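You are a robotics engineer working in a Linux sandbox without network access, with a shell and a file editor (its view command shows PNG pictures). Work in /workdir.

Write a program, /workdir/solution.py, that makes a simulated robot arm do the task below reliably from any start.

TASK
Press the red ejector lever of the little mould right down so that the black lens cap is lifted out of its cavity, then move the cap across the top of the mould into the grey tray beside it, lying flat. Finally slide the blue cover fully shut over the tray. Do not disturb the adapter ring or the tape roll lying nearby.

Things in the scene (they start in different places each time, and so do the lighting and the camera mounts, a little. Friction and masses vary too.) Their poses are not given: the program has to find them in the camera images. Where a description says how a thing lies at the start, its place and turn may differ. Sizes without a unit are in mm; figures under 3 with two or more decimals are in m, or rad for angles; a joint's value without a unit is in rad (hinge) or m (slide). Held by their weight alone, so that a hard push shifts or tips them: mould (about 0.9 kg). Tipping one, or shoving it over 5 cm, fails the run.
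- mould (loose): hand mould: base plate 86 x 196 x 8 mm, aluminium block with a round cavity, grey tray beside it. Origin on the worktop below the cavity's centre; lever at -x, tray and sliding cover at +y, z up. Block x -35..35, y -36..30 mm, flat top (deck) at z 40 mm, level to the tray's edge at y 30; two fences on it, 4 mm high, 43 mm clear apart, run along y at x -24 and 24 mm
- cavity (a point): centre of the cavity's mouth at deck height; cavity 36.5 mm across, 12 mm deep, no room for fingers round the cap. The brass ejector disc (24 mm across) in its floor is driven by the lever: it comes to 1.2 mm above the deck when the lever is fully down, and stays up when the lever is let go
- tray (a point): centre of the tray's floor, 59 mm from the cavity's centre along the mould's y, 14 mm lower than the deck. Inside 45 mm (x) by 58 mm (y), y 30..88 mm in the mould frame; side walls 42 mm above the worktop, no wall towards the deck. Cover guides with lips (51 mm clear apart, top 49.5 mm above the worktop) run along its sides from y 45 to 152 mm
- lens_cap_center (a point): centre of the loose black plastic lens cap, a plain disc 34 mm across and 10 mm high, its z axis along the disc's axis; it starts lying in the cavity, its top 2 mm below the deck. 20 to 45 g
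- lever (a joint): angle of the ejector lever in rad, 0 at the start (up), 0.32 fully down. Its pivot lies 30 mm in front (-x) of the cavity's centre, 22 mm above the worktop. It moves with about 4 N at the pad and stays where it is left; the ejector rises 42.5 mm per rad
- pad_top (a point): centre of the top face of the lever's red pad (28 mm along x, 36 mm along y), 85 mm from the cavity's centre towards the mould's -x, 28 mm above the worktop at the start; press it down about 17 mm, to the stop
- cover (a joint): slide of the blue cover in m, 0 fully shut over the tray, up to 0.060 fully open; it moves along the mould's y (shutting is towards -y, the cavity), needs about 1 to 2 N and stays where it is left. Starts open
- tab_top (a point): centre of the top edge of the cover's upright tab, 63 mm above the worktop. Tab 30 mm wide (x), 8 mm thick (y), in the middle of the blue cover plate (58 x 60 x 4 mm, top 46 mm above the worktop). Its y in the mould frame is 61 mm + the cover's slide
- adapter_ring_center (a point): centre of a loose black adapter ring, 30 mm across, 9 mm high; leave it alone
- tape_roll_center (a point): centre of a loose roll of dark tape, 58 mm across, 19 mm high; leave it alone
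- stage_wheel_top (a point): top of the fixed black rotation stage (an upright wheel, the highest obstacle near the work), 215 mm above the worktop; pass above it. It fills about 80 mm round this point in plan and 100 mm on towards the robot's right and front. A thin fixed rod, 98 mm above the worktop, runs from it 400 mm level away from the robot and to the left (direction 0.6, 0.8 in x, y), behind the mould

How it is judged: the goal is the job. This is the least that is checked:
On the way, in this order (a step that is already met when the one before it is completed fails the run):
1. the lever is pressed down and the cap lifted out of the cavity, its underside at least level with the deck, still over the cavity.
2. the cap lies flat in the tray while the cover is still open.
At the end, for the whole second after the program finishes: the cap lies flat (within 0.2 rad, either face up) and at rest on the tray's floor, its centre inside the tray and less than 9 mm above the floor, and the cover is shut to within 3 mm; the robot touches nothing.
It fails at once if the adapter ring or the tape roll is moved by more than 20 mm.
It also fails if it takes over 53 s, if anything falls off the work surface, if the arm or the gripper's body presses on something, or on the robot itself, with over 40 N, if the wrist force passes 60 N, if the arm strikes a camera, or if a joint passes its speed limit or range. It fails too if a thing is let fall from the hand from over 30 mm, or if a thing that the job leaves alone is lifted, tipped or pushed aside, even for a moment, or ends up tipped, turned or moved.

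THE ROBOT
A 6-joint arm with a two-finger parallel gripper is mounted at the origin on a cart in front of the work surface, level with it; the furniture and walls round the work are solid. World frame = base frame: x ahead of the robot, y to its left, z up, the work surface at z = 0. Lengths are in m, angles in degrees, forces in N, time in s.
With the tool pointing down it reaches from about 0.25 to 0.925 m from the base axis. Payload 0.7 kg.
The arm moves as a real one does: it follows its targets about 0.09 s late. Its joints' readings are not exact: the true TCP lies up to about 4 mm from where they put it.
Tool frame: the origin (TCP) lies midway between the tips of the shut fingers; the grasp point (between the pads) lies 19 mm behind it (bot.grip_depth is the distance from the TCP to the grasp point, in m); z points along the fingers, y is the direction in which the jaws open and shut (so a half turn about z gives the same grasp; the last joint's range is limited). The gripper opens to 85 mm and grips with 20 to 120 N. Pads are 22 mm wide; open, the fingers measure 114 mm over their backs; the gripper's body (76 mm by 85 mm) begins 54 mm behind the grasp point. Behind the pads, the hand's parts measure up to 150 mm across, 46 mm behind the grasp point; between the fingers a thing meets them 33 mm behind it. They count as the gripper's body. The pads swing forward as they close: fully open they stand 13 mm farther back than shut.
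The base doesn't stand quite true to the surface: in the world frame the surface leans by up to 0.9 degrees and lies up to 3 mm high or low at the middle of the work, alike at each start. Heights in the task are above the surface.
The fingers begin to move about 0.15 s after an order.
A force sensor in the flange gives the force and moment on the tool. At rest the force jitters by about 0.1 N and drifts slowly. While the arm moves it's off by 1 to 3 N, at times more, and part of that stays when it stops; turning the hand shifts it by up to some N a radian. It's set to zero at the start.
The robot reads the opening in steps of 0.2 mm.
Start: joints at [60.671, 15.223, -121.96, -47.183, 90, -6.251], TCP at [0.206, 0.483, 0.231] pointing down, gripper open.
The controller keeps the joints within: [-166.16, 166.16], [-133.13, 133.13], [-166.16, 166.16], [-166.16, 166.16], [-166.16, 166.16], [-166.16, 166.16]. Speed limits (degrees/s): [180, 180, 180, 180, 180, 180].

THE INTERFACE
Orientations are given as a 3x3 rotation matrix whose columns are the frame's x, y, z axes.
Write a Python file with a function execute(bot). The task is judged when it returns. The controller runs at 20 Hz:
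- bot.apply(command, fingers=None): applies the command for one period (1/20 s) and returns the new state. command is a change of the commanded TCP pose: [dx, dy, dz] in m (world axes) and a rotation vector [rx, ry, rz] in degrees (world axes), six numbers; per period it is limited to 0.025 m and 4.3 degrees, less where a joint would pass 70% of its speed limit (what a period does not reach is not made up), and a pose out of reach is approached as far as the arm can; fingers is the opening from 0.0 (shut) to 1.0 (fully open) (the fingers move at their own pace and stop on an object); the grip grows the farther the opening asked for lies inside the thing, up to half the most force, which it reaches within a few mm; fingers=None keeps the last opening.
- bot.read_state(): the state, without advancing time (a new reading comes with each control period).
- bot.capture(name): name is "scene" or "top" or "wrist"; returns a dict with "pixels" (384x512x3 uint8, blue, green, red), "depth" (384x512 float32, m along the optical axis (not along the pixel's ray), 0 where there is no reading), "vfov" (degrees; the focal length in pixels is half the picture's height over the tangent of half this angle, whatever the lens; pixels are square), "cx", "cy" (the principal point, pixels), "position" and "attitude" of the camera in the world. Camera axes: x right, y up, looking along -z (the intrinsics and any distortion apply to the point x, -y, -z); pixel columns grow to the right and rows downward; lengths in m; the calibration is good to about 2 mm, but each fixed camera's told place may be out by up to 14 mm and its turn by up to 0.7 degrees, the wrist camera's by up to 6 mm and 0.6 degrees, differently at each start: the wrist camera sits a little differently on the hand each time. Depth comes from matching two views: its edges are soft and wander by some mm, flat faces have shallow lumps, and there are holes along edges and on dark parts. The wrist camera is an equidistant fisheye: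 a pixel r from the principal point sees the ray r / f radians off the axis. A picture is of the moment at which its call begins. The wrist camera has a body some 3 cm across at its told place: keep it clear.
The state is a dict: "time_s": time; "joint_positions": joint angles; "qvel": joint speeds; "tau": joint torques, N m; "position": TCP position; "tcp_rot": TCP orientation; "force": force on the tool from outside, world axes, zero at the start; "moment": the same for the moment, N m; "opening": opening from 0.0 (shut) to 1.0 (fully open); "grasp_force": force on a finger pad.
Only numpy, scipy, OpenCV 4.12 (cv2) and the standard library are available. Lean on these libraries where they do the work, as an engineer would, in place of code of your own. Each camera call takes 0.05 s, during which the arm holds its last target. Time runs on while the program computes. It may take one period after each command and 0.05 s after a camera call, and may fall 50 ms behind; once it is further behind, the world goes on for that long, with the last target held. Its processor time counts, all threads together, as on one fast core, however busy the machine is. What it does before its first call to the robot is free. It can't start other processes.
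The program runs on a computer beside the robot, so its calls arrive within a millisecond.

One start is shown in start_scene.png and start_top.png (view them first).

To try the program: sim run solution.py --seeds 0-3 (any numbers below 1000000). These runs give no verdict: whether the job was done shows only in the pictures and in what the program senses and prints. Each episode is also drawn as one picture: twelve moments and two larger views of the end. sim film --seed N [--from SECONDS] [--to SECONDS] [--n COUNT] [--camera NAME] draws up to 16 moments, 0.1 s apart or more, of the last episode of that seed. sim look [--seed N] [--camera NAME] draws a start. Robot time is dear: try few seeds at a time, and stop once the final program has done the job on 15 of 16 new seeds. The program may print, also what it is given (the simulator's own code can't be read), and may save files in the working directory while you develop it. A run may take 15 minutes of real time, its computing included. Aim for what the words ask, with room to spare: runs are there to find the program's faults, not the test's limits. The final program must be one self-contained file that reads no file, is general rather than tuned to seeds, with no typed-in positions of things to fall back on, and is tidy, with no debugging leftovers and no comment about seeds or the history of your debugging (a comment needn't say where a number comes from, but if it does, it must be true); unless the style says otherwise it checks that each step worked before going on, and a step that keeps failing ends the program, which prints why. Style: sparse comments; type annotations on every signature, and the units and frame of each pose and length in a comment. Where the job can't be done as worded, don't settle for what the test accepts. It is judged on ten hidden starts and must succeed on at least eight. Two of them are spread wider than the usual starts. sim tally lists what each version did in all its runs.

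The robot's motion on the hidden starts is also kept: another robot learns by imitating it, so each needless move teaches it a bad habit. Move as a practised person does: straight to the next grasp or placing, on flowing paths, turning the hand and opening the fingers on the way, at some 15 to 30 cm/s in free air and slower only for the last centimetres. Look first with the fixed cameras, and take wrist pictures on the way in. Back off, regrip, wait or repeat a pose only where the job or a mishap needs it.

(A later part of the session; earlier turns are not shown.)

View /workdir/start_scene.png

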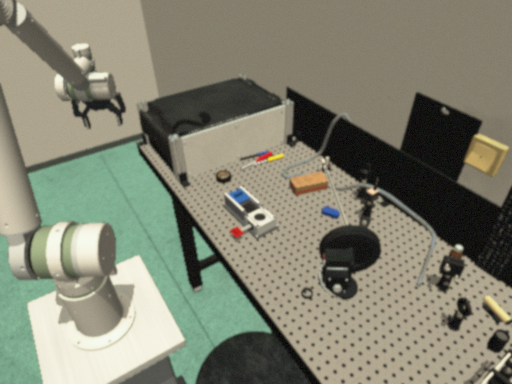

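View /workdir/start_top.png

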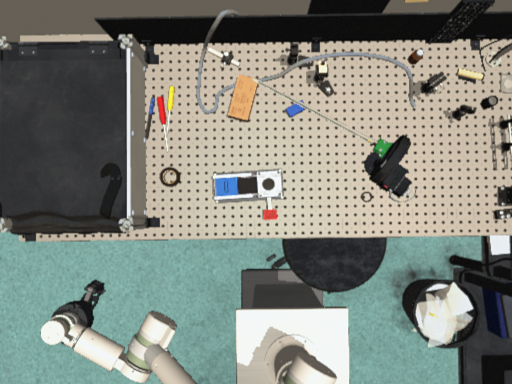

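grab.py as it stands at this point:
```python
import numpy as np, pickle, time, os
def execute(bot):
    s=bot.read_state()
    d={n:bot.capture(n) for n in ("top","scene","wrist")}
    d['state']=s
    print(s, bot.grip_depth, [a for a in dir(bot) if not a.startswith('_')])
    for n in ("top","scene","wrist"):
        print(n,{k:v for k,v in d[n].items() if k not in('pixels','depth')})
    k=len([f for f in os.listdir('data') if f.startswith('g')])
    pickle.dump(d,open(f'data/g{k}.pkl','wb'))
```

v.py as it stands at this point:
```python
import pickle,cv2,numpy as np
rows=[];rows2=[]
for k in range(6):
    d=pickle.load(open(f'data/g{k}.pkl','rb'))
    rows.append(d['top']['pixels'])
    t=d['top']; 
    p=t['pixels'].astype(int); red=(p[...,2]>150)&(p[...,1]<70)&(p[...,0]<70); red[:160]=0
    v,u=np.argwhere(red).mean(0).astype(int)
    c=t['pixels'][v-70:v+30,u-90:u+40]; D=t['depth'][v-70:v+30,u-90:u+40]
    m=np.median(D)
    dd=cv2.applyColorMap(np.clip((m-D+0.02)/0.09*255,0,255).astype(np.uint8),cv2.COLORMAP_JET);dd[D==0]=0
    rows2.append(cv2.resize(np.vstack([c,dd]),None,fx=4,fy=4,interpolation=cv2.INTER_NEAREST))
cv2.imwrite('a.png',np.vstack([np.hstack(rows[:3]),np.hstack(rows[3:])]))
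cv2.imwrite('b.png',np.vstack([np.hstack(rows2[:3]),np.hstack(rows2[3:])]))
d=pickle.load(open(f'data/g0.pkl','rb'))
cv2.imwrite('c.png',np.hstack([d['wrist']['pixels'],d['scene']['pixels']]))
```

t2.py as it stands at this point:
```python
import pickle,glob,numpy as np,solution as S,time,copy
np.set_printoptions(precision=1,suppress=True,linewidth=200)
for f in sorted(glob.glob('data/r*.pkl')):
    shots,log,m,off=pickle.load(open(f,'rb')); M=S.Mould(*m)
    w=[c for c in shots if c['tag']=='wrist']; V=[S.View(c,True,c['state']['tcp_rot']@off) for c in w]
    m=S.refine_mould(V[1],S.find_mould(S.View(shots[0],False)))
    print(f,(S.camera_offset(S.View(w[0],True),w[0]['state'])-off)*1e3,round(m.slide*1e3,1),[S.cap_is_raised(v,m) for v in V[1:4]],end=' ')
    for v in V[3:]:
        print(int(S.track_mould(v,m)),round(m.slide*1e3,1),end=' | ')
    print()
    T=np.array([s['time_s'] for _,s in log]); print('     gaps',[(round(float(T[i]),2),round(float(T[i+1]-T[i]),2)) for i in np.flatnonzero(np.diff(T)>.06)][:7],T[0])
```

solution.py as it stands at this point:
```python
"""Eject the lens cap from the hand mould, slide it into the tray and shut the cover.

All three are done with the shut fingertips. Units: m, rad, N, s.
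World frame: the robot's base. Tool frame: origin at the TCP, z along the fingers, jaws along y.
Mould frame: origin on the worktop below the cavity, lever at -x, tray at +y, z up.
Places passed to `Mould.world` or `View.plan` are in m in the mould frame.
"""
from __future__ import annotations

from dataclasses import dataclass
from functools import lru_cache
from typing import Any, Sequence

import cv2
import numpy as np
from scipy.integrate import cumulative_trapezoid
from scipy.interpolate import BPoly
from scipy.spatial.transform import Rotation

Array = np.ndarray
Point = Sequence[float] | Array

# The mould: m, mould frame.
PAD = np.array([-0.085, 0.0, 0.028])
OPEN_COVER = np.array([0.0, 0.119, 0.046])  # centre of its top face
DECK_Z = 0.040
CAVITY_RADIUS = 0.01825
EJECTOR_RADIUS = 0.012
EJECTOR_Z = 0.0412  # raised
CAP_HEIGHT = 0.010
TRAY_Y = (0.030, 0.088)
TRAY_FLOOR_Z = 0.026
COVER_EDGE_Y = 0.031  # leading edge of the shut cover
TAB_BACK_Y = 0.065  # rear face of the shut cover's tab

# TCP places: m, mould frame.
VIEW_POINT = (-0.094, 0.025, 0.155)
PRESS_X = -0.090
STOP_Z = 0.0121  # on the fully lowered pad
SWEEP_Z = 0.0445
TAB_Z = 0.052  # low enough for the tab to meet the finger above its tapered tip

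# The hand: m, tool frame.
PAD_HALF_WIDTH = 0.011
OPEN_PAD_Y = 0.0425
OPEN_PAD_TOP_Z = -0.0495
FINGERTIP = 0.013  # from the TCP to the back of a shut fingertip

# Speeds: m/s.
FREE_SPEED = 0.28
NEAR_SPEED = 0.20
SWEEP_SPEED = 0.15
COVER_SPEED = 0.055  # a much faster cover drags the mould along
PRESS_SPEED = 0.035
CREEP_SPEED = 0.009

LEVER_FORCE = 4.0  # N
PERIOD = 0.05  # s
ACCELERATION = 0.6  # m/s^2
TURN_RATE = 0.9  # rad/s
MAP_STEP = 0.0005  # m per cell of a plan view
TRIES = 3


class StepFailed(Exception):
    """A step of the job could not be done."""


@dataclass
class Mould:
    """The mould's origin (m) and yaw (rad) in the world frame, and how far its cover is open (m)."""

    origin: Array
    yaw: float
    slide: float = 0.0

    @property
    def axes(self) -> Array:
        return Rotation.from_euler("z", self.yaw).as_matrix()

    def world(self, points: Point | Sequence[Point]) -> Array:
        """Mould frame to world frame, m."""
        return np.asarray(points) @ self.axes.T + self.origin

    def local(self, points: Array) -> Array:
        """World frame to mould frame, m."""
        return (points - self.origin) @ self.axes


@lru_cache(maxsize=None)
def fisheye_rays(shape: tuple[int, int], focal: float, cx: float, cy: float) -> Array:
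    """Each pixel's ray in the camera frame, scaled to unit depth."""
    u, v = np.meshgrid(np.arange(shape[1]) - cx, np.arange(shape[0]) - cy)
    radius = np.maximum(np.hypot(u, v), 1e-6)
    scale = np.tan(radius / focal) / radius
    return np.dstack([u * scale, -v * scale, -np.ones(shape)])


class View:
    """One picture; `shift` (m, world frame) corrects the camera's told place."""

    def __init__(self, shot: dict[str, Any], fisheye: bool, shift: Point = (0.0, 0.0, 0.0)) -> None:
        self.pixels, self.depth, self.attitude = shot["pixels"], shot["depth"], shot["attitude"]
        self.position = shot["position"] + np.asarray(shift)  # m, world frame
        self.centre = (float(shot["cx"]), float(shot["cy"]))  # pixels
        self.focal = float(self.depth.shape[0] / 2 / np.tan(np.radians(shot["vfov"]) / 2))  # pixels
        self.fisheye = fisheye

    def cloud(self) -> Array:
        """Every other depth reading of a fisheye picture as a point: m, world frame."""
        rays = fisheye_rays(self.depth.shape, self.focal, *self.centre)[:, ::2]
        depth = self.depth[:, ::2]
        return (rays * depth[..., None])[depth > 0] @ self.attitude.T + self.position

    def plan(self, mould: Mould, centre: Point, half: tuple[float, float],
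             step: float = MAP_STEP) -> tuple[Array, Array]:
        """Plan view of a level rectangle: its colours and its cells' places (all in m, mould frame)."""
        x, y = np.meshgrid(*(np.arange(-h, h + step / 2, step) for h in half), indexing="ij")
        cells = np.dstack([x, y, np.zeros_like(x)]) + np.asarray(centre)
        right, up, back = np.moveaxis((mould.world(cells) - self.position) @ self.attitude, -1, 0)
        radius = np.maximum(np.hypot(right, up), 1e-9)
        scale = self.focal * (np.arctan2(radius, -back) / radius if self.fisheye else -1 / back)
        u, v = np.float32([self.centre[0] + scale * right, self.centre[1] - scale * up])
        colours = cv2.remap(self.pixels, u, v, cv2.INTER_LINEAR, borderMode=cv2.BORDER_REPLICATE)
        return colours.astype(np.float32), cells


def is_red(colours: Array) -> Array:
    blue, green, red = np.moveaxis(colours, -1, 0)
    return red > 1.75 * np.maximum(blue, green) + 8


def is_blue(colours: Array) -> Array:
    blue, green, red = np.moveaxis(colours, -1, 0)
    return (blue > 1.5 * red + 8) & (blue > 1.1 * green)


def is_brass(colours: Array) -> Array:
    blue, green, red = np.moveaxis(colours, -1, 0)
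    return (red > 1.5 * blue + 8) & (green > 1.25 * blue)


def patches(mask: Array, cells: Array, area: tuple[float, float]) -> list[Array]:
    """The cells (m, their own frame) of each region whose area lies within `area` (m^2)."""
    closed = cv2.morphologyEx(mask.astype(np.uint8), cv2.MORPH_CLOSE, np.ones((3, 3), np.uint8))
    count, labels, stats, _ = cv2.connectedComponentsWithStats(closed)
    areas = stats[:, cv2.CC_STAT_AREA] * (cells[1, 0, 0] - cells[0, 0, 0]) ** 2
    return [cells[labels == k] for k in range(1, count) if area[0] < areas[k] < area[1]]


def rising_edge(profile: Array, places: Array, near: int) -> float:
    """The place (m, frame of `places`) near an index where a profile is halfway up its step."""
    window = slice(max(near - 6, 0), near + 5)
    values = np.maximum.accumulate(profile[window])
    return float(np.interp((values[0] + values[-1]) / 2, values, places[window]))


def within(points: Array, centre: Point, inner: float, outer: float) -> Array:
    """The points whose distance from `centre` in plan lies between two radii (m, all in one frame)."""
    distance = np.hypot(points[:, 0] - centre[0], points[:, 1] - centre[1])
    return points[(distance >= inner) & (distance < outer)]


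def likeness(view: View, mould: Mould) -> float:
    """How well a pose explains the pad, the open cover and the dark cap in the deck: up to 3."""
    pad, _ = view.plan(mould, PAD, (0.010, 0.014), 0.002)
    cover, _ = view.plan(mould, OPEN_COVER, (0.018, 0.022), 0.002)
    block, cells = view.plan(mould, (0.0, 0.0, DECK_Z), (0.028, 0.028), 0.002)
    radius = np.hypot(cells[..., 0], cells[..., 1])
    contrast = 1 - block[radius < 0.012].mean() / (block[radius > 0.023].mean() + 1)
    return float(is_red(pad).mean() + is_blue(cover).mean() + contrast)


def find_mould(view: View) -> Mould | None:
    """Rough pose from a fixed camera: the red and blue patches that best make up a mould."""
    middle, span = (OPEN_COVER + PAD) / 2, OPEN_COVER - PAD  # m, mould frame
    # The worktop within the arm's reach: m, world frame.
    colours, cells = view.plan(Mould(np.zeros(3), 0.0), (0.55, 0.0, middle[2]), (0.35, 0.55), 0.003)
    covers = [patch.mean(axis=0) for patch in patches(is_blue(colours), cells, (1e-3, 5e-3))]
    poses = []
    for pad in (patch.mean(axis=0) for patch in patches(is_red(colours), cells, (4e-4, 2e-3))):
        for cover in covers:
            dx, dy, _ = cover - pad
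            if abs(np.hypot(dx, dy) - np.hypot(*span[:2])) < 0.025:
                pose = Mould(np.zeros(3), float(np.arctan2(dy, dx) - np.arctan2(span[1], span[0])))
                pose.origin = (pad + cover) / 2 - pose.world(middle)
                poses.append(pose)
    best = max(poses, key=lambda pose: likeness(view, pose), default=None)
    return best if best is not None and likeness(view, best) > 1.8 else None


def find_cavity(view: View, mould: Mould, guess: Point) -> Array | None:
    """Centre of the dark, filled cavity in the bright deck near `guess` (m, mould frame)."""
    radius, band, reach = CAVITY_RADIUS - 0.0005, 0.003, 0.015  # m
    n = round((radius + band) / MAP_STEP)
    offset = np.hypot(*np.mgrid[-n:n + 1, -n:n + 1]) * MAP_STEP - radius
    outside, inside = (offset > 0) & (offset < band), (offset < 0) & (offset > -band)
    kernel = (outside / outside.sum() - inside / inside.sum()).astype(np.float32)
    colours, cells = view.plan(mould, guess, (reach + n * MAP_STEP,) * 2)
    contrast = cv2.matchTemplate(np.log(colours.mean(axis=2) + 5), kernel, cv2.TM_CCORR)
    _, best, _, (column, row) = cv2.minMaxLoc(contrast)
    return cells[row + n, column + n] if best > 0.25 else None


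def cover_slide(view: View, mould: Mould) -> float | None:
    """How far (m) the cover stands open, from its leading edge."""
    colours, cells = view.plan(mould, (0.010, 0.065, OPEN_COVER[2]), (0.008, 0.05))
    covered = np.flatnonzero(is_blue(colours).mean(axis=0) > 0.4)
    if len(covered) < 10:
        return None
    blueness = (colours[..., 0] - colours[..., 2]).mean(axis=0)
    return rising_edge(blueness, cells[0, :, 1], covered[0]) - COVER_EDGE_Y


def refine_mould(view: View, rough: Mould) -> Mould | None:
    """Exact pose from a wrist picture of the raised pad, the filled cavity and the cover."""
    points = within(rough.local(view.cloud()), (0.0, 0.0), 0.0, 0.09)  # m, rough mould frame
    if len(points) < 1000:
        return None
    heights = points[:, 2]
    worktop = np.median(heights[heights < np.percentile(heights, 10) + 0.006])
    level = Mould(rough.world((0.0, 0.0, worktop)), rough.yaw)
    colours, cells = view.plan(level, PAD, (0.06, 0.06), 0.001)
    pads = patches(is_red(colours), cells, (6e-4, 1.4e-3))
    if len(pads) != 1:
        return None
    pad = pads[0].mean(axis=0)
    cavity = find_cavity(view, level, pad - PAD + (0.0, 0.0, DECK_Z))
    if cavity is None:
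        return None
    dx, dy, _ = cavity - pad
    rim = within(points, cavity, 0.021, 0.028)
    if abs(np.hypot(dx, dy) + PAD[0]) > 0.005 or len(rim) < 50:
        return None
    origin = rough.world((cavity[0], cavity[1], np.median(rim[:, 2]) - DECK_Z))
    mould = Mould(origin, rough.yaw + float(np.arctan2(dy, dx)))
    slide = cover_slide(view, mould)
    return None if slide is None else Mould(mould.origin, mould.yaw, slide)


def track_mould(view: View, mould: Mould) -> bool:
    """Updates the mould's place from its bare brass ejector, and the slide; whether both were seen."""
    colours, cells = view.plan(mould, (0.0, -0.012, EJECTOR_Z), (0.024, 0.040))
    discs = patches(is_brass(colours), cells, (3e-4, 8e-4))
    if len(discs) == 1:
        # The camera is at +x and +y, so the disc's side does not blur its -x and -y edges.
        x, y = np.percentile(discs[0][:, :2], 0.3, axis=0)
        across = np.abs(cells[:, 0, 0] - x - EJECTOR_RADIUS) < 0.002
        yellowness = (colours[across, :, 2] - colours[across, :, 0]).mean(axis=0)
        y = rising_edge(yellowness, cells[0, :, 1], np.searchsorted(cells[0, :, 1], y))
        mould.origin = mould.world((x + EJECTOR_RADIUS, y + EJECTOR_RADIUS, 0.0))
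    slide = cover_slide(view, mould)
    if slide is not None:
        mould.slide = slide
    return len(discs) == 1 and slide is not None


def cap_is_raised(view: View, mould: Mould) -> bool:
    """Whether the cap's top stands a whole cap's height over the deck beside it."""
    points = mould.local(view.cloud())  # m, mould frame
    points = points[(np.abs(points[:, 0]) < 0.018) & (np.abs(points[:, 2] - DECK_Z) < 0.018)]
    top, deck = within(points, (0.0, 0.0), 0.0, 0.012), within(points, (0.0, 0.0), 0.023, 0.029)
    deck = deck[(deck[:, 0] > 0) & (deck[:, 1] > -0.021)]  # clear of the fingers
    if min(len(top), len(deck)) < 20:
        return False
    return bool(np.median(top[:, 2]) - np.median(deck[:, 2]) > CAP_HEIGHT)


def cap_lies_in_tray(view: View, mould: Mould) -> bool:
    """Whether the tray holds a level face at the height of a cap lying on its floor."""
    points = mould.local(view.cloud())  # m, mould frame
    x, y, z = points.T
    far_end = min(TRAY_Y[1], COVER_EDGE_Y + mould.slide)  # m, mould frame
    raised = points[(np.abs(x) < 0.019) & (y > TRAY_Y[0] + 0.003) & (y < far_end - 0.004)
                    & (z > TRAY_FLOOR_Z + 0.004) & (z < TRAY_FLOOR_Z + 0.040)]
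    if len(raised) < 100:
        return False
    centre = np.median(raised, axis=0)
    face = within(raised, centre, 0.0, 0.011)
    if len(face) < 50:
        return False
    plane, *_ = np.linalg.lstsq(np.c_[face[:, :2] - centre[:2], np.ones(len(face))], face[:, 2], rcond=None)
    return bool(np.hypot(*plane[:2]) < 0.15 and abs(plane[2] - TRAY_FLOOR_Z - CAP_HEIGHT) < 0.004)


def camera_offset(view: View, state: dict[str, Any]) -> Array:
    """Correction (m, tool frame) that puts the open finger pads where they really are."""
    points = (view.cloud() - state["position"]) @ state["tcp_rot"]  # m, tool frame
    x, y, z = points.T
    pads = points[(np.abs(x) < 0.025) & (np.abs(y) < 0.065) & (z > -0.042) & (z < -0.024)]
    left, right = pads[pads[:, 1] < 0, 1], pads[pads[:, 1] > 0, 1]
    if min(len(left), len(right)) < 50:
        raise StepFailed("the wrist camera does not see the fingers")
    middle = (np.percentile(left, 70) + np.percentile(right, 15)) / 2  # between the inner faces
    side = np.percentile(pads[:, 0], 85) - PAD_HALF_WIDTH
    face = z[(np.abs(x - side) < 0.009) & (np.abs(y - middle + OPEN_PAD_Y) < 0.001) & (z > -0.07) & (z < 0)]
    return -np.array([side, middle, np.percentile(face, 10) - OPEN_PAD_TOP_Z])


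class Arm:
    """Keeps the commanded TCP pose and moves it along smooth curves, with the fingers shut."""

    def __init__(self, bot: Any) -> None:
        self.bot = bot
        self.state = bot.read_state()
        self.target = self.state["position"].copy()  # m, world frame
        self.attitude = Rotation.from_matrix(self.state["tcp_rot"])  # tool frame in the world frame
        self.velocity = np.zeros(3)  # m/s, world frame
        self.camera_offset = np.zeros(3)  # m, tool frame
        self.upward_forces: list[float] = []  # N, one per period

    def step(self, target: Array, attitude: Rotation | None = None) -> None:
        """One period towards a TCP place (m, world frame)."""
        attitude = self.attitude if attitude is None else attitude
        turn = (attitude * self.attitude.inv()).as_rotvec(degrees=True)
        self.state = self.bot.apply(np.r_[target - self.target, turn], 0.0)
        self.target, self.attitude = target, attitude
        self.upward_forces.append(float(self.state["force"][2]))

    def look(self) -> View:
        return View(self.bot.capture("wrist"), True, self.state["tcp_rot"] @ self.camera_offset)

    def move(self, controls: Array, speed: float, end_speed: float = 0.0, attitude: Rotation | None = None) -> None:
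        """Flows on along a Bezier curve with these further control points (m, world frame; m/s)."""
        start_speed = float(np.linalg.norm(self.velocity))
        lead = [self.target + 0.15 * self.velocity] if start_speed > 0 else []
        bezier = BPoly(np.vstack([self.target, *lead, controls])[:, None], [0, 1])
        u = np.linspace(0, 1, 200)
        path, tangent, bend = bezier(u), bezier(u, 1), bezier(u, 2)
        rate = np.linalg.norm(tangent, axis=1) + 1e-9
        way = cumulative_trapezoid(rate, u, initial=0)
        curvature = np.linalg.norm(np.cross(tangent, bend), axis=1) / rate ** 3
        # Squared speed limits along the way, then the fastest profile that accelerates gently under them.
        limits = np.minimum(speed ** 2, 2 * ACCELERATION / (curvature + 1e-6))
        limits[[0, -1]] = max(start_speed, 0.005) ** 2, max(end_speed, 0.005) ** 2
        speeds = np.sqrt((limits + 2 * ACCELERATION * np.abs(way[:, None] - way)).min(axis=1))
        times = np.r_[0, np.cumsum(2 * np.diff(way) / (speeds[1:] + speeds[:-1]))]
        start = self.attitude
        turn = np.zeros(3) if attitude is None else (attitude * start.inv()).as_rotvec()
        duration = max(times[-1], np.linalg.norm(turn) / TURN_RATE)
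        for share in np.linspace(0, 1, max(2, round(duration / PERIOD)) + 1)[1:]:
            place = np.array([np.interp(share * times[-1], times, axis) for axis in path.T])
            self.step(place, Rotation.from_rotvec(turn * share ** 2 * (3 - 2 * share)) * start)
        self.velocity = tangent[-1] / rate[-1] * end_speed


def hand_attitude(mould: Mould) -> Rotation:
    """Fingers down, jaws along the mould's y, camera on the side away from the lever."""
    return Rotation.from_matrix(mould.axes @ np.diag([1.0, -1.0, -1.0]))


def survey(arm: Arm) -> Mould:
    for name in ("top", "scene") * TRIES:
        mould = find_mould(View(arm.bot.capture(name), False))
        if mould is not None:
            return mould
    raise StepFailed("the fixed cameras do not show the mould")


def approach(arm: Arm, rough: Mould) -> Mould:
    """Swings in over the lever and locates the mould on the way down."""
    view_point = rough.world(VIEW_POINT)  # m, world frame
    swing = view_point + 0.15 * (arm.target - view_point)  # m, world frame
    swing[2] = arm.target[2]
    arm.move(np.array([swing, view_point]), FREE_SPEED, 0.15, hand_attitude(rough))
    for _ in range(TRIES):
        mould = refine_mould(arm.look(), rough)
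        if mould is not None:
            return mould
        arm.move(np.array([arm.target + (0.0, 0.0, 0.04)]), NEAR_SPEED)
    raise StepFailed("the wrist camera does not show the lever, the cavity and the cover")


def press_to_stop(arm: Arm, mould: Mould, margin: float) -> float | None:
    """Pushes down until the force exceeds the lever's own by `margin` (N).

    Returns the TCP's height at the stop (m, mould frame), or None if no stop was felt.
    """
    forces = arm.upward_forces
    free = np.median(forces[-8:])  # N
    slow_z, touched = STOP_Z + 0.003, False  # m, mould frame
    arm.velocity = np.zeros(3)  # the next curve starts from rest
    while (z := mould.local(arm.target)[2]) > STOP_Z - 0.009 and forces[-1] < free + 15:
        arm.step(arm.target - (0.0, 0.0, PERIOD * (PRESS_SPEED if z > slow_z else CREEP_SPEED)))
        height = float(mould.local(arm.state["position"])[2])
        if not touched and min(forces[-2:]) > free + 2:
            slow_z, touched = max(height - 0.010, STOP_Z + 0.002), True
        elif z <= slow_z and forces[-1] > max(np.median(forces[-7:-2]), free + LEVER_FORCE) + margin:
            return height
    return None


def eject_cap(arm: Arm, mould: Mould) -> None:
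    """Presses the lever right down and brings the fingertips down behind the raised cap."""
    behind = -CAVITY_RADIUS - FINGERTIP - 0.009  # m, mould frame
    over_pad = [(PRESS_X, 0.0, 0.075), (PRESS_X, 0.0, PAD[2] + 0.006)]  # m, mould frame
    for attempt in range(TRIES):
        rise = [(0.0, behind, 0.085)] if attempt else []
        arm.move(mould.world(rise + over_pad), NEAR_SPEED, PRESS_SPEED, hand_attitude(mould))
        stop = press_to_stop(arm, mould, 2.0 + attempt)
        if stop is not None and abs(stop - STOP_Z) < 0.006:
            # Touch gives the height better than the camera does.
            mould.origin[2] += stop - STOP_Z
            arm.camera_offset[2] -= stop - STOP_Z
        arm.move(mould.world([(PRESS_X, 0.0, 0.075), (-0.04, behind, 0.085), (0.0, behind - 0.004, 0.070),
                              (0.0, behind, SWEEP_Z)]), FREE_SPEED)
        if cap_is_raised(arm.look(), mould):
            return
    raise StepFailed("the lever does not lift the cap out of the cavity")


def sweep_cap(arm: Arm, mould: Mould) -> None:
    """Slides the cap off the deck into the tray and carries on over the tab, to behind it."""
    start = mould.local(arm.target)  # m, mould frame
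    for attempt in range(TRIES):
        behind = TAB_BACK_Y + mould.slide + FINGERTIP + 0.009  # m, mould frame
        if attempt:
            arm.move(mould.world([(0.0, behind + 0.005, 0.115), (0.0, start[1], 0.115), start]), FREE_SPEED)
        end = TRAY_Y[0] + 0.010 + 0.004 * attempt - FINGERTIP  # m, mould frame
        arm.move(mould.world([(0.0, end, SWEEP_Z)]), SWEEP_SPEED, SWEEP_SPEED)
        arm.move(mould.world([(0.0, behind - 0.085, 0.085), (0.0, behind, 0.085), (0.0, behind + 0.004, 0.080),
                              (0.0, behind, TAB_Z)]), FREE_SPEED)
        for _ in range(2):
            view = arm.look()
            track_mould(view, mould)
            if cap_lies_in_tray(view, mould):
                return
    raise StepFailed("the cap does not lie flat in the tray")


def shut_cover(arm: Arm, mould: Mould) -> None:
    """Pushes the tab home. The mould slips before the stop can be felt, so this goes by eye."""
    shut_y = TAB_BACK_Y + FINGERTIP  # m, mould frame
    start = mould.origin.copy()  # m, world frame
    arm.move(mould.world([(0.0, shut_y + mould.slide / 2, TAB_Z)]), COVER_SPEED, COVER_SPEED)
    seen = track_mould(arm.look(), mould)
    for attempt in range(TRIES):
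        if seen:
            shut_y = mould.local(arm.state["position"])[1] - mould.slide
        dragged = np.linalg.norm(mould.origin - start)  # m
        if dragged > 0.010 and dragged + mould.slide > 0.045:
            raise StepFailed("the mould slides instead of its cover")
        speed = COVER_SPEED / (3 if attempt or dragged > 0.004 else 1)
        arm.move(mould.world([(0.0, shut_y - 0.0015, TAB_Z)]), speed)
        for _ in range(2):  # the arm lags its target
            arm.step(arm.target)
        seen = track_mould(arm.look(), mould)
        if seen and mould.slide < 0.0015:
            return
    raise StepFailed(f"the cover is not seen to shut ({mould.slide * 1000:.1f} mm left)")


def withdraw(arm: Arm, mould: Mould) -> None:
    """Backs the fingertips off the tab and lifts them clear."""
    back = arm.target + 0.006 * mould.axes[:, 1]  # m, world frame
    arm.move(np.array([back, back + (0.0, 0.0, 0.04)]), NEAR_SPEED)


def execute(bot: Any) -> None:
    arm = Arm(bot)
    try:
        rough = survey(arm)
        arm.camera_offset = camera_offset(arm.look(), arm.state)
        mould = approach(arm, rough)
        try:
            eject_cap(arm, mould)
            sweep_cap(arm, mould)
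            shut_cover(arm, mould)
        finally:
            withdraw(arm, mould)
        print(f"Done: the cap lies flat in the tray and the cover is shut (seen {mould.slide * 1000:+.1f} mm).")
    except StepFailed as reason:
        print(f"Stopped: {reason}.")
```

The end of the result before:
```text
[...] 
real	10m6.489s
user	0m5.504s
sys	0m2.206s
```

```bash
cd /workdir; sed -i "s#k=len(.*#k='w%d'%(abs(d['top']['position'][0])*1e6%100000); print(k)#; /print(s, bot/d; /print(n,{k/d; /^    for n in (\"top\",\"scene\",\"wrist\"):$/d; s#data/g{k}#data/{k}#" grab.py; sim run grab.py --seeds 215 | grep -A1 printed; sim run grab.py --seeds 208 | grep -A1 printed; cat > t4.py <<'E'
import pickle,glob,numpy as np,cv2,solution as S
np.set_printoptions(precision=0,suppress=True,linewidth=200)
shots,log,m,off=pickle.load(open('data/r21202.pkl','rb'))
for c in [c for c in shots if c['tag']=='wrist'][:2]:
    s=c['state']; P=(S.View(c,True,s['tcp_rot']@off).cloud()-s['position'])@s['tcp_rot']*1e3; P=P[(P[:,2]<0)&(abs(P[:,1])<90)&(abs(P[:,0])<60)]
    for h in range(0,110,5):
        p=P[(-P[:,2]>h)&(-P[:,2]<h+5)]
        if len(p)>30: print(h,len(p),'y',np.percentile(p[:,1],[1.5,98.5]),'x',np.percentile(p[:,0],[98]))
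ims=[]
for f in glob.glob('data/w*.pkl')+['data/g0.pkl']:
    c=pickle.load(open(f,'rb'))['top']; M=S.find_mould(S.View(c,False)); print(f,M.origin*1e3,np.degrees(M.yaw))
    fo=192/np.tan(np.radians(c['vfov'])/2); u,v=np.meshgrid(np.arange(512)-c['cx'],np.arange(384)-c['cy'])
    P=((np.dstack([u/fo,-v/fo,-np.ones_like(u)])*c['depth'][...,None])@c['attitude'].T+c['position'])[c['depth']>0]
    P=P[(abs(P[:,0]-.58)<.25)&(abs(P[:,1]-.05)<.45)&(P[:,2]>-.03)]; P[:,2]-=np.median(P[:,2]); P=P[P[:,2]>.025]; P=P[np.argsort(P[:,2])]
    im=np.zeros((500,900,3),np.uint8); col=cv2.applyColorMap(np.clip(P[:,2]/.2*255,0,255).astype(np.uint8),cv2.COLORMAP_JET)[:,0]
    for p,k in zip(P,col): cv2.circle(im,(int((.5-p[1])*1e3),int((.83-p[0])*1e3)),1,k.tolist(),-1)
    for q in M.world([(0,0,0),(0,-.04,0),(0,.147,0)]): cv2.circle(im,(int((.5-q[1])*1e3),int((.83-q[0])*1e3)),4,(255,255,255),-1)
    ims.append(im)
    n=P[:,:2]@[.8,-.6]; r=P[(P[:,1]>-.17)&(P[:,1]<0)&(abs(n-.58)<.03)&(P[:,2]>.075)]; print(len(r),np.percentile(r[:,:2]@[.8,-.6],[2,50,98])*1e3,np.percentile(r[:,2],[2,50,98])*1e3)
    w=P[(P[:,1]>.3)&(P[:,2]>.08)&(P[:,0]>.42)&(P[:,0]<.65)]; print(np.percentile(w[:,1],[0,1,5])*1e3,np.percentile(w[:,2],[50,98])*1e3)
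cv2.imwrite('a.png',np.vstack(ims))
E
python3 t4.py
```

View /workdir/a.png

```text
  printed:
    w38018
  printed:
    w53417
10 53 y [-53.  61.] x [9.]
15 120 y [-64.  61.] x [11.]
20 243 y [-57.  72.] x [12.]
25 305 y [-58.  64.] x [12.]
30 306 y [-58.  67.] x [12.]
35 343 y [-65.  57.] x [12.]
40 328 y [-55.  62.] x [12.]
45 415 y [-57.  64.] x [12.]
50 238 y [-75.  70.] x [13.]
55 555 y [-69.  73.] x [14.]
60 1439 y [-66.  71.] x [13.]
65 1866 y [-69.  71.] x [14.]
70 1112 y [-70.  72.] x [17.]
75 2024 y [-60.  70.] x [17.]
80 2055 y [-59.  69.] x [17.]
85 1831 y [-58.  69.] x [17.]
90 1478 y [-30.  69.] x [19.]
95 1163 y [-31.  68.] x [20.]
100 143 y [-20.  -7.] x [20.]
0 36 y [-51.  25.] x [11.]
5 84 y [-32.  22.] x [11.]
10 143 y [-17.  14.] x [12.]
15 189 y [-25.  31.] x [12.]
20 217 y [-59.  36.] x [12.]
25 177 y [-54.  29.] x [11.]
30 139 y [-49.  49.] x [12.]
35 254 y [-43.  44.] x [12.]
40 343 y [-41.  39.] x [14.]
45 752 y [-39.  35.] x [13.]
50 1336 y [-35.  35.] x [13.]
55 1226 y [-39.  39.] x [13.]
60 932 y [-43.  44.] x [16.]
65 1449 y [-45.  47.] x [17.]
70 1897 y [-48.  50.] x [17.]
75 1872 y [-51.  54.] x [17.]
80 2115 y [-51.  56.] x [17.]
85 2630 y [-50.  59.] x [17.]
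90 1471 y [-50.  58.] x [20.]
95 904 y [-46.  18.] x [20.]
100 160 y [-20.  -8.] x [20.]
data/w38018.pkl [628. -80.   0.] 13.104344876572899
38 [586. 603. 607.] [76. 80. 84.]
[411. 414. 415.] [181. 203.]
data/w53417.pkl [468. 222.   0.] 2.7004228807895063
50 [594. 604. 609.] [75. 80. 88.]
[407. 410. 411.] [180. 206.]
data/g0.pkl [509. 103.   0.] 2.603941666727059
17 [595. 600. 608.] [76. 79. 87.]
[397. 400. 402.] [178. 203.]
```

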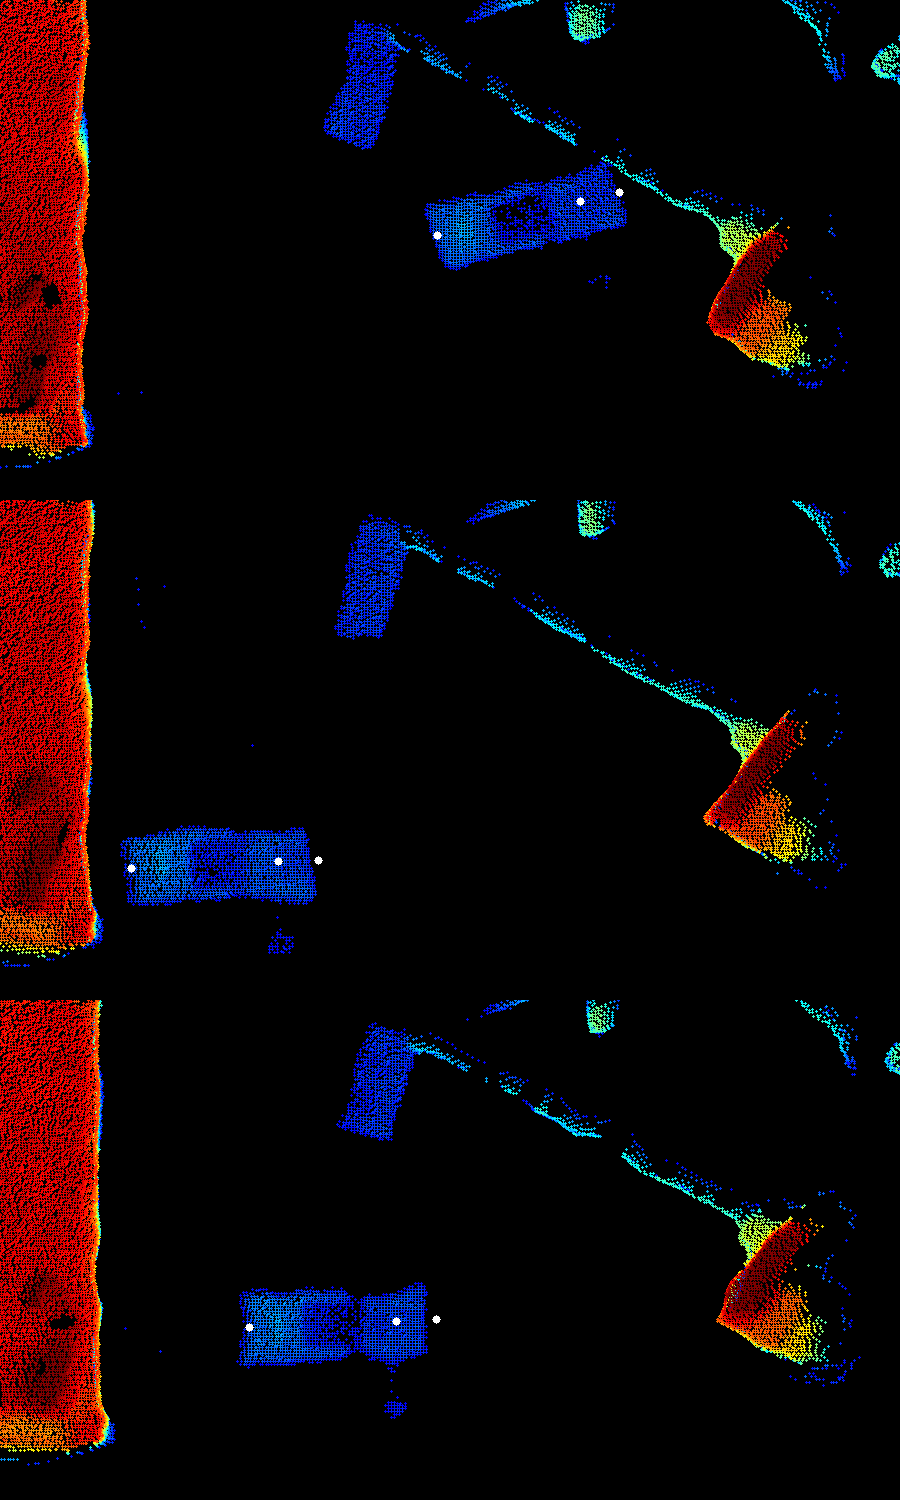

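```bash
cd /workdir; cp solution.py v9.py; python3 - <<'E'
s=open('solution.py').read()
def rep(a,b):
    global s
    assert s.count(a)==1,a
    s=s.replace(a,b)
def between(a,b,new):
    global s
    i=s.index(a); j=s.index(b,i) if b else len(s)
    s=s[:i]+new+s[j:]
rep("All three are done with the shut fingertips. Units","All three are done by pushing with the fingertips. Units")
rep('''COVER_EDGE_Y = 0.031''','''COVER_THICKNESS = 0.004
COVER_TRAVEL = 0.060
COVER_EDGE_Y = 0.031''')
between("# TCP places","# Speeds",'''# The fixed rod: world frame.
ROD_DIRECTION = np.array([0.6, 0.8, 0.0])
ROD_Z = 0.098  # m above the worktop

# Fingertip places: m, mould frame.
VIEW_POINT = (-0.094, 0.025, 0.155)
PRESS_X = -0.090
STOP_Z = 0.0121  # on the fully lowered pad
SWEEP_Y = (-0.040, 0.027)  # from behind the cap to the tray's edge
SWEEP_Z = 0.0445
TAB_Z = 0.052  # low enough for the tab to meet the finger above its tapered tip
TAB_GAP = 0.009  # left behind the tab on the way down

# The hand: m, tool frame.
PAD_HALF_WIDTH = 0.011
PAD_THICKNESS = 0.008
OPEN_PAD_Y = 0.0425
OPEN_PAD_TOP_Z = -0.0495
# Outlines as boxes of (centre, half size): body, wrist and camera, then the fingers and their links.
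BODY = [((0, 0, -0.120), (0.038, 0.043, 0.047)), ((0, 0, -0.220), (0.048, 0.048, 0.055)),
        ((0.070, 0.022, -0.142), (0.018, 0.018, 0.018))]
SHUT_HAND = np.array(BODY + [((0, 0, -0.020), (0.011, 0.015, 0.020)), ((0, 0, -0.046), (0.014, 0.033, 0.009)),
                             ((0, 0, -0.062), (0.017, 0.043, 0.007)), ((0, 0, -0.095), (0.020, 0.064, 0.027))])
OPEN_HAND = np.array(BODY + [((0, 0, -0.032), (0.012, 0.057, 0.019)), ((0, 0, -0.085), (0.020, 0.075, 0.035))])
# Tool frame in the mould frame: fingers down, jaws along y, camera on the side away from the lever.
UPRIGHT = Rotation.from_matrix(np.diag([1.0, -1.0, -1.0]))

''')
rep('''TRIES = 3
''','''ROOM = 0.016  # m wanted between the hand and a fixed obstacle
LEAST_ROOM = 0.005  # m
TRIES = 3
''')
rep('''    def local(self''','''    def attitude(self, turn: Rotation = UPRIGHT) -> Rotation:
        """An orientation in the mould frame, turned into the world frame."""
        return Rotation.from_euler("z", self.yaw) * turn

    def local(self''')
between("@lru_cache","class View",'''@dataclass(frozen=True)
class CoverPush:
    """A way to push the tab with the hand upright."""

    fingers: float  # opening: 0 shut, 1 open
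    outline: Array  # m, tool frame
    reach: tuple[float, float]  # y and z from the TCP to the tip of the pushing face: m, mould frame

    def place(self, slide: float) -> Array:
        """The TCP (m, mould frame) that holds the cover at this slide (m)."""
        return np.array([0.0, TAB_BACK_Y + slide - self.reach[0], TAB_Z - self.reach[1]])


BACK_OF_FINGER = CoverPush(0.0, SHUT_HAND, (-0.013, 0.0))
FAR_PAD = CoverPush(1.0, OPEN_HAND, (OPEN_PAD_Y, 0.013))  # keeps the hand farther from the mould's far end


@lru_cache(maxsize=None)
def pixel_rays(shape: tuple[int, int], focal: float, cx: float, cy: float, fisheye: bool) -> Array:
    """Each pixel's ray in the camera frame, scaled to unit depth."""
    u, v = np.meshgrid(np.arange(shape[1]) - cx, np.arange(shape[0]) - cy)
    radius = np.maximum(np.hypot(u, v), 1e-6)
    scale = np.tan(radius / focal) / radius if fisheye else 1 / focal
    return np.dstack([u * scale, -v * scale, -np.ones(shape)])


''')
rep('''Every other depth reading of a fisheye picture as a point''','''Every other depth reading as a point''')
rep("fisheye_rays(self.depth.shape, self.focal, *self.centre)","pixel_rays(self.depth.shape, self.focal, *self.centre, self.fisheye)")
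rep('''    return rising_edge(blueness, cells[0, :, 1], covered[0]) - COVER_EDGE_Y
''','''    edge = rising_edge(blueness, cells[0, :, 1], covered[0])  # m, mould frame
    _, eye_y, eye_z = mould.local(view.position)
    front_face = COVER_THICKNESS * max(edge - eye_y, 0.0) / (eye_z - OPEN_COVER[2])  # m of it seen in plan
    return edge + front_face - COVER_EDGE_Y
''')
between("def track_mould","def cap_is_raised",'''def find_ejector(view: View, mould: Mould) -> float | None:
    """The y (m, mould frame) of the bare brass ejector, by its -y edge, where its side does not show."""
    colours, cells = view.plan(mould, (0.0, -0.012, EJECTOR_Z), (0.002, 0.040))
    brass = np.flatnonzero(is_brass(colours).mean(axis=0) > 0.5)
    runs = np.split(brass, np.flatnonzero(np.diff(brass) > 2) + 1)
    discs = [run for run in runs if 0.023 < len(run) * MAP_STEP < 0.038]
    if len(discs) != 1:
        return None
    yellowness = (colours[..., 2] - colours[..., 0]).mean(axis=0)
    return rising_edge(yellowness, cells[0, :, 1], discs[0][0]) + EJECTOR_RADIUS


def track_mould(view: View, mould: Mould) -> bool:
    """Updates the mould's place along its y, and the cover's slide; whether both were seen."""
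    shift = find_ejector(view, mould)
    if shift is not None:
        mould.origin = mould.world((0.0, shift, 0.0))
    slide = cover_slide(view, mould)
    if slide is not None:
        mould.slide = slide
    return shift is not None and slide is not None


''')
rep('''    deck = deck[(deck[:, 0] > 0) & (deck[:, 1] > -0.021)]  # clear of the fingers
''','')
rep("(z < TRAY_FLOOR_Z + 0.040)]","(z < TAB_Z - 0.004)]")
rep('''    face = within(raised, centre, 0.0, 0.011)
''','''    face = within(raised[np.abs(raised[:, 2] - centre[2]) < 0.004], centre, 0.0, 0.011)
''')
rep('''class Arm:
    """Keeps the commanded TCP pose and moves it along smooth curves, with the fingers shut."""
''','''def find_obstacles(view: View, mould: Mould) -> Array:
    """Points (m, mould frame) on the tall things and the rod near the mould, from the top camera."""
    points = within(mould.local(view.cloud()), (0.0, 0.0), 0.0, 0.33)
    points[:, 2] -= np.median(within(points, (0.0, 0.0), 0.0, 0.15)[:, 2])
    tall = points[points[:, 2] > ROD_Z + 0.015]
    obstacles = [tall * (1.0, 1.0, share) for share in np.linspace(0.4, 1.0, 5)]
    # Depth blurs the thin rod towards the worktop: take the longest line of raised points in its direction.
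    raised = points[(points[:, 2] > 0.058) & (points[:, 2] <= ROD_Z + 0.015)]
    eye = mould.local(view.position)
    raised = eye + (raised - eye) * ((ROD_Z - eye[2]) / (raised[:, 2:] - eye[2]))
    along = ROD_DIRECTION @ mould.axes
    across = np.cross(along, (0.0, 0.0, 1.0))
    lines = [raised[np.abs(raised @ across - offset) < 0.007] for offset in np.arange(-0.1, 0.2, 0.005)]
    lengths = [len(np.unique(np.round(line @ along, 2))) * 0.01 for line in lines]  # m
    if max(lengths) > 0.12:
        foot = np.median(lines[int(np.argmax(lengths))] @ across) * across + (0.0, 0.0, ROD_Z)
        obstacles.append(foot + np.arange(-0.2, 0.3, 0.003)[:, None] * along)
    return np.vstack(obstacles)


def clearance(obstacles: Array, outline: Array, place: Array, turn: Rotation) -> float:
    """Distance (m) from the obstacles to the hand at a TCP pose (m, mould frame)."""
    points = (within(obstacles, place, 0.0, 0.18) - place) @ turn.as_matrix()  # m, tool frame
    beyond = np.maximum(np.abs(points[:, None] - outline[:, 0]) - outline[:, 1], 0.0)
    return float(np.linalg.norm(beyond, axis=2).min(initial=1.0))


def sweep_place(y: float, turn: Rotation) -> Array:
    """The TCP (m, mould frame) that puts the lowest part of the turned fingertips on the sweep's line."""
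    across = np.linspace(-PAD_HALF_WIDTH, PAD_HALF_WIDTH, 11)
    tip = turn.apply([(x, side * PAD_THICKNESS, 0.0) for x in across for side in (-1, 1)])
    lowest = tip[:, 2].min()
    centre = tip[tip[:, 2] < lowest + 0.004].mean(axis=0)
    return np.array([-centre[0], y - centre[1], SWEEP_Z - lowest])


def roomiest(gaps: list[float], where: str) -> int:
    """Index of the first choice with ample room, or else of the one with the most; gaps in m."""
    if max(gaps) < LEAST_ROOM:
        raise StepFailed(f"there is no room for the hand {where}")
    return int(np.argmax(np.minimum(gaps, ROOM)))


def choose_sweep_turn(obstacles: Array, mould: Mould) -> Rotation:
    """The hand behind the cap (mould frame): upright, or turned along the rod and leaning away from it."""
    along = ROD_DIRECTION @ mould.axes
    parallel = np.arctan2(along[1], along[0]) - np.pi / 2  # rad
    choices = [(0.0, 0.0), (0.5, 0.0), (1.0, 0.0), (1.0, 0.3), (1.0, 0.45), (1.0, 0.6), (1.0, 0.75)]
    turns = [Rotation.from_rotvec(-lean * along) * Rotation.from_euler("z", share * parallel) * UPRIGHT
             for share, lean in choices]
    gaps = [clearance(obstacles, SHUT_HAND, sweep_place(SWEEP_Y[0], turn), turn) for turn in turns]
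    return turns[roomiest(gaps, "behind the cap")]


def choose_cover_push(obstacles: Array) -> CoverPush:
    pushes = [BACK_OF_FINGER, FAR_PAD]
    gaps = [clearance(obstacles, push.outline, push.place(COVER_TRAVEL + TAB_GAP), UPRIGHT) for push in pushes]
    return pushes[roomiest(gaps, "behind the cover's tab")]


class Arm:
    """Keeps the commanded TCP pose and moves it along smooth curves."""
''')
rep('''        self.camera_offset = np.zeros(3)''','''        self.fingers = 0.0  # opening: 0 shut, 1 open
        self.camera_offset = np.zeros(3)''')
rep("turn], 0.0)","turn], self.fingers)")
between("def hand_attitude","def approach",'''def survey(arm: Arm) -> tuple[Mould, Array]:
    """The mould's rough pose, and the obstacles round it (m, mould frame)."""
    for _ in range(TRIES):
        view = View(arm.bot.capture("top"), False)
        mould = find_mould(view)
        if mould is not None:
            return mould, find_obstacles(view, mould)
    raise StepFailed("the top camera does not show the mould")


''')
rep("hand_attitude(rough)","rough.attitude()")
between("def eject_cap",None,'''def eject_cap(arm: Arm, mould: Mould) -> None:
    """Presses the lever right down, and checks the cap while rising from the pad."""
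    for attempt in range(TRIES):
        arm.move(mould.world([(PRESS_X, 0.0, 0.075), (PRESS_X, 0.0, PAD[2] + 0.006)]), NEAR_SPEED, PRESS_SPEED,
                 mould.attitude())
        stop = press_to_stop(arm, mould, 2.0 + attempt)
        if stop is not None and abs(stop - STOP_Z) < 0.006:
            # Touch gives the height better than the camera does.
            mould.origin[2] += stop - STOP_Z
            arm.camera_offset[2] -= stop - STOP_Z
        arm.move(mould.world([(PRESS_X, 0.0, 0.040)]), NEAR_SPEED, 0.13)
        if cap_is_raised(arm.look(), mould):
            return
    raise StepFailed("the lever does not lift the cap out of the cavity")


def sweep_cap(arm: Arm, mould: Mould, turn: Rotation, push: CoverPush) -> None:
    """Slides the cap off the deck into the tray and carries on over the tab, to behind it."""
    start = sweep_place(SWEEP_Y[0], turn)  # m, mould frame
    over_start = start + turn.apply((0.0, 0.0, -0.028)) - (0.0, 0.004, 0.0)  # m, mould frame
    for attempt in range(TRIES):
        if attempt:
            arm.move(np.array([arm.target + (0.0, 0.0, 0.045)]), NEAR_SPEED, 0.1)
            arm.fingers = 0.0
        arm.move(mould.world([(-0.04, SWEEP_Y[0], 0.085), over_start, start]), NEAR_SPEED, 0.0, mould.attitude(turn))
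        arm.move(mould.world([sweep_place(SWEEP_Y[1] + 0.004 * attempt, turn)]), SWEEP_SPEED, SWEEP_SPEED)
        arm.fingers = push.fingers
        behind = push.place(mould.slide + TAB_GAP)  # m, mould frame
        # Fingers that open on the way need more time to reach past the tab.
        arm.move(mould.world([(0.0, 0.055, 0.088), (0.0, behind[1], 0.088), (0.0, behind[1] + 0.003, 0.080), behind]),
                 0.13 if push.fingers else FREE_SPEED, 0.0, mould.attitude())
        for _ in range(2):
            view = arm.look()
            track_mould(view, mould)
            if cap_lies_in_tray(view, mould):
                return
    raise StepFailed("the cap does not lie flat in the tray")


def shut_cover(arm: Arm, mould: Mould, push: CoverPush) -> None:
    """Pushes the tab home. The mould slips before the stop can be felt, so this goes by eye."""
    start = mould.origin.copy()  # m, world frame
    goal = push.place(0.0)  # m, mould frame
    arm.move(mould.world([push.place(mould.slide / 2)]), COVER_SPEED, COVER_SPEED)
    seen = track_mould(arm.look(), mould)
    for attempt in range(TRIES):
        if seen:
            goal[1] = mould.local(arm.state["position"])[1] - mould.slide
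        dragged = np.linalg.norm(mould.origin - start)  # m
        if dragged > 0.010 and dragged + mould.slide > 0.045:
            raise StepFailed("the mould slides instead of its cover")
        speed = COVER_SPEED / (3 if attempt or dragged > 0.004 else 1)
        arm.move(mould.world([goal - (0.0, 0.0015, 0.0)]), speed)
        for _ in range(2):  # the arm lags its target
            arm.step(arm.target)
        seen = track_mould(arm.look(), mould)
        if seen and mould.slide < 0.0015:
            return
    raise StepFailed(f"the cover is not seen to shut ({mould.slide * 1000:.1f} mm left)")


def withdraw(arm: Arm, mould: Mould) -> None:
    """Backs the fingertips off the tab and lifts them clear."""
    back = arm.target + 0.006 * mould.axes[:, 1]  # m, world frame
    arm.move(np.array([back, back + (0.0, 0.0, 0.04)]), NEAR_SPEED)


def execute(bot: Any) -> None:
    arm = Arm(bot)
    try:
        rough, obstacles = survey(arm)
        turn, push = choose_sweep_turn(obstacles, rough), choose_cover_push(obstacles)
        arm.camera_offset = camera_offset(arm.look(), arm.state)
        mould = approach(arm, rough)
        try:
            eject_cap(arm, mould)
            sweep_cap(arm, mould, turn, push)
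            shut_cover(arm, mould, push)
        finally:
            withdraw(arm, mould)
        print(f"Done: the cap lies flat in the tray and the cover is shut (seen {mould.slide * 1000:+.1f} mm).")
    except StepFailed as reason:
        print(f"Stopped: {reason}.")
''')
open('solution.py','w').write(s)
E
cat > t5.py <<'E'
import pickle,glob,numpy as np,solution as S,time
np.set_printoptions(precision=0,suppress=True,linewidth=200)
ro=S.roomiest
def spy(g,w): r=ro(g,w); print(np.minimum(g,.099)*1e3,'->',r,end='  '); return r
S.roomiest=spy
for f in sorted(glob.glob('data/[wgr]*.pkl')):
    d=pickle.load(open(f,'rb')); c=d['top'] if isinstance(d,dict) else d[0][0]
    t=time.process_time(); v=S.View(c,False); M=S.find_mould(v); O=S.find_obstacles(v,M)
    rod=M.world(O[-1])@[.8,-.6,0] if len(O) and abs(O[-1,2]-S.ROD_Z)<1e-9 else np.nan
    print(f[5:],M.origin[:2]*1e3,'rod %.0f d %.0f'%(rod*1e3,(rod-M.world((0,-.04,0))@[.8,-.6,0])*1e3),len(O),end=' ')
    S.choose_sweep_turn(O,M); S.choose_cover_push(O); print('%.3f'%(time.process_time()-t))
for f in sorted(glob.glob('data/r*.pkl')):
    shots,log,m,off=pickle.load(open(f,'rb'))
    w=[c for c in shots if c['tag']=='wrist']; V=[S.View(c,True,c['state']['tcp_rot']@off) for c in w]
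    m=S.refine_mould(V[1],S.find_mould(S.View(shots[0],False))); print(f,round(m.slide*1e3,1),end=' ')
    for v in V[3:]: print(int(S.track_mould(v,m)),round(m.slide*1e3,1),'T' if m.slide>.045 and S.cap_lies_in_tray(v,m) else '',end=' | ')
    print()
E
OMP_NUM_THREADS=1 python3 t5.py
```

```text
g0.pkl [509. 103.] rod nan d nan 3875 [99. 99. 99. 99. 99. 99. 99.] -> 0  [84. 99.] -> 0  0.078
g1.pkl [535. 113.] rod nan d nan 4005 [99. 99. 99. 99. 99. 99. 99.] -> 0  [91. 99.] -> 0  0.054
g2.pkl [595. 114.] rod 586 d 146 5362 [85. 86. 91. 99. 99. 99. 99.] -> 0  [99. 99.] -> 0  0.044
g3.pkl [598.  86.] rod 602 d 164 2832 [98. 99. 99. 99. 99. 99. 99.] -> 0  [99. 99.] -> 0  0.050
g4.pkl [479.  97.] rod nan d nan 2800 [99. 99. 99. 99. 99. 99. 99.] -> 0  [99. 99.] -> 0  0.058
g5.pkl [577.  75.] rod 603 d 168 1682 [99. 99. 99. 99. 99. 99. 99.] -> 0  [99. 99.] -> 0  0.052
r21202.pkl [528.  39.] rod 597 d 170 3047 [99. 99. 99. 99. 99. 99. 99.] -> 0  [99. 99.] -> 0  0.055
r22408.pkl [585.  41.] rod 609 d 136 3217 [78. 81. 86. 99. 99. 99. 99.] -> 0  [99. 99.] -> 0  0.048
r23715.pkl [577.  75.] rod 603 d 168 1682 [99. 99. 99. 99. 99. 99. 99.] -> 0  [99. 99.] -> 0  0.048
r26392.pkl [532. 130.] rod nan d nan 5320 [99. 99. 99. 99. 99. 99. 99.] -> 0  [74. 99.] -> 0  0.048
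r27989.pkl [576. -32.] rod 598 d 99 3152 [48. 54. 64. 85. 91. 93. 92.] -> 0  [99. 94.] -> 0  0.049
r36296.pkl [535. 113.] rod nan d nan 4005 [99. 99. 99. 99. 99. 99. 99.] -> 0  [91. 99.] -> 0  0.043
r36964.pkl [509. 137.] rod nan d nan 7515 [99. 99. 99. 99. 99. 99. 99.] -> 0  [67. 99.] -> 0  0.041
r42131.pkl [562. 146.] rod nan d nan 9515 [99. 99. 99. 99. 99. 99. 99.] -> 0  [56. 98.] -> 0  0.038
r42828.pkl [595. 114.] rod 586 d 146 5362 [85. 86. 91. 99. 99. 99. 99.] -> 0  [99. 99.] -> 0  0.034
r46626.pkl [479.  97.] rod nan d nan 2800 [99. 99. 99. 99. 99. 99. 99.] -> 0  [99. 99.] -> 0  0.032
r50583.pkl [509. 103.] rod nan d nan 3875 [99. 99. 99. 99. 99. 99. 99.] -> 0  [84. 99.] -> 0  0.042
r52999.pkl [598.  86.] rod 602 d 164 2832 [98. 99. 99. 99. 99. 99. 99.] -> 0  [99. 99.] -> 0  0.042
w38018.pkl [628. -80.] rod 598 d 17 8382 [ 0.  0.  1. 13. 17. 22. 27.] -> 4  [99. 47.] -> 0  0.051
w53417.pkl [468. 222.] rod nan d nan 20355 [99. 99. 99. 99. 99. 99. 99.] -> 0  [ 0. 23.] -> 1  0.045
data/r21202.pkl 54.8 1 52.1 T | 1 31.2  | 1 -0.9  | 
data/r22408.pkl 54.3 1 53.2 T | 1 32.1  | 1 -0.3  | 
data/r23715.pkl 56.0 1 54.9 T | 1 32.0  | 1 0.3  | 
data/r26392.pkl 55.2 0 55.2  | 1 53.8 T | 1 32.8  | 1 -0.3  | 
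data/r27989.pkl 53.1 1 51.6 T | 1 31.3  | 1 0.1  | 
data/r36296.pkl 60.0 1 60.0 T | 1 60.2 T | 1 32.1  | 1 9.8  | 1 9.5  | 1 7.3  | 1 5.1  | 1 3.2  | 1 1.3  | 1 -0.2  | 1 -0.2  | 1 -0.2  | 1 -0.2  | 
data/r36964.pkl 54.2 0 54.2  | 0 51.3  | 0 51.3  | 1 52.4 T | 1 32.0  | 1 -0.1  | 
data/r42131.pkl 61.2 1 61.6 T | 1 34.8  | 1 0.7  | 1 0.8  | 1 0.7  | 
data/r42828.pkl 53.9 1 52.2 T | 1 52.3 T | 1 33.4  | 1 11.5  | 1 11.3  | 1 9.2  | 1 7.0  | 1 4.9  | 1 2.9  | 1 0.9  | 1 -0.3  | 1 -0.3  | 1 -0.3  | 
data/r46626.pkl 60.5 1 59.7 T | 1 35.7  | 1 -0.1  | 
data/r50583.pkl 55.1 1 53.2 T | 1 32.0  | 1 -0.3  | 
data/r52999.pkl 59.5 1 57.8 T | 1 2.7  |
```

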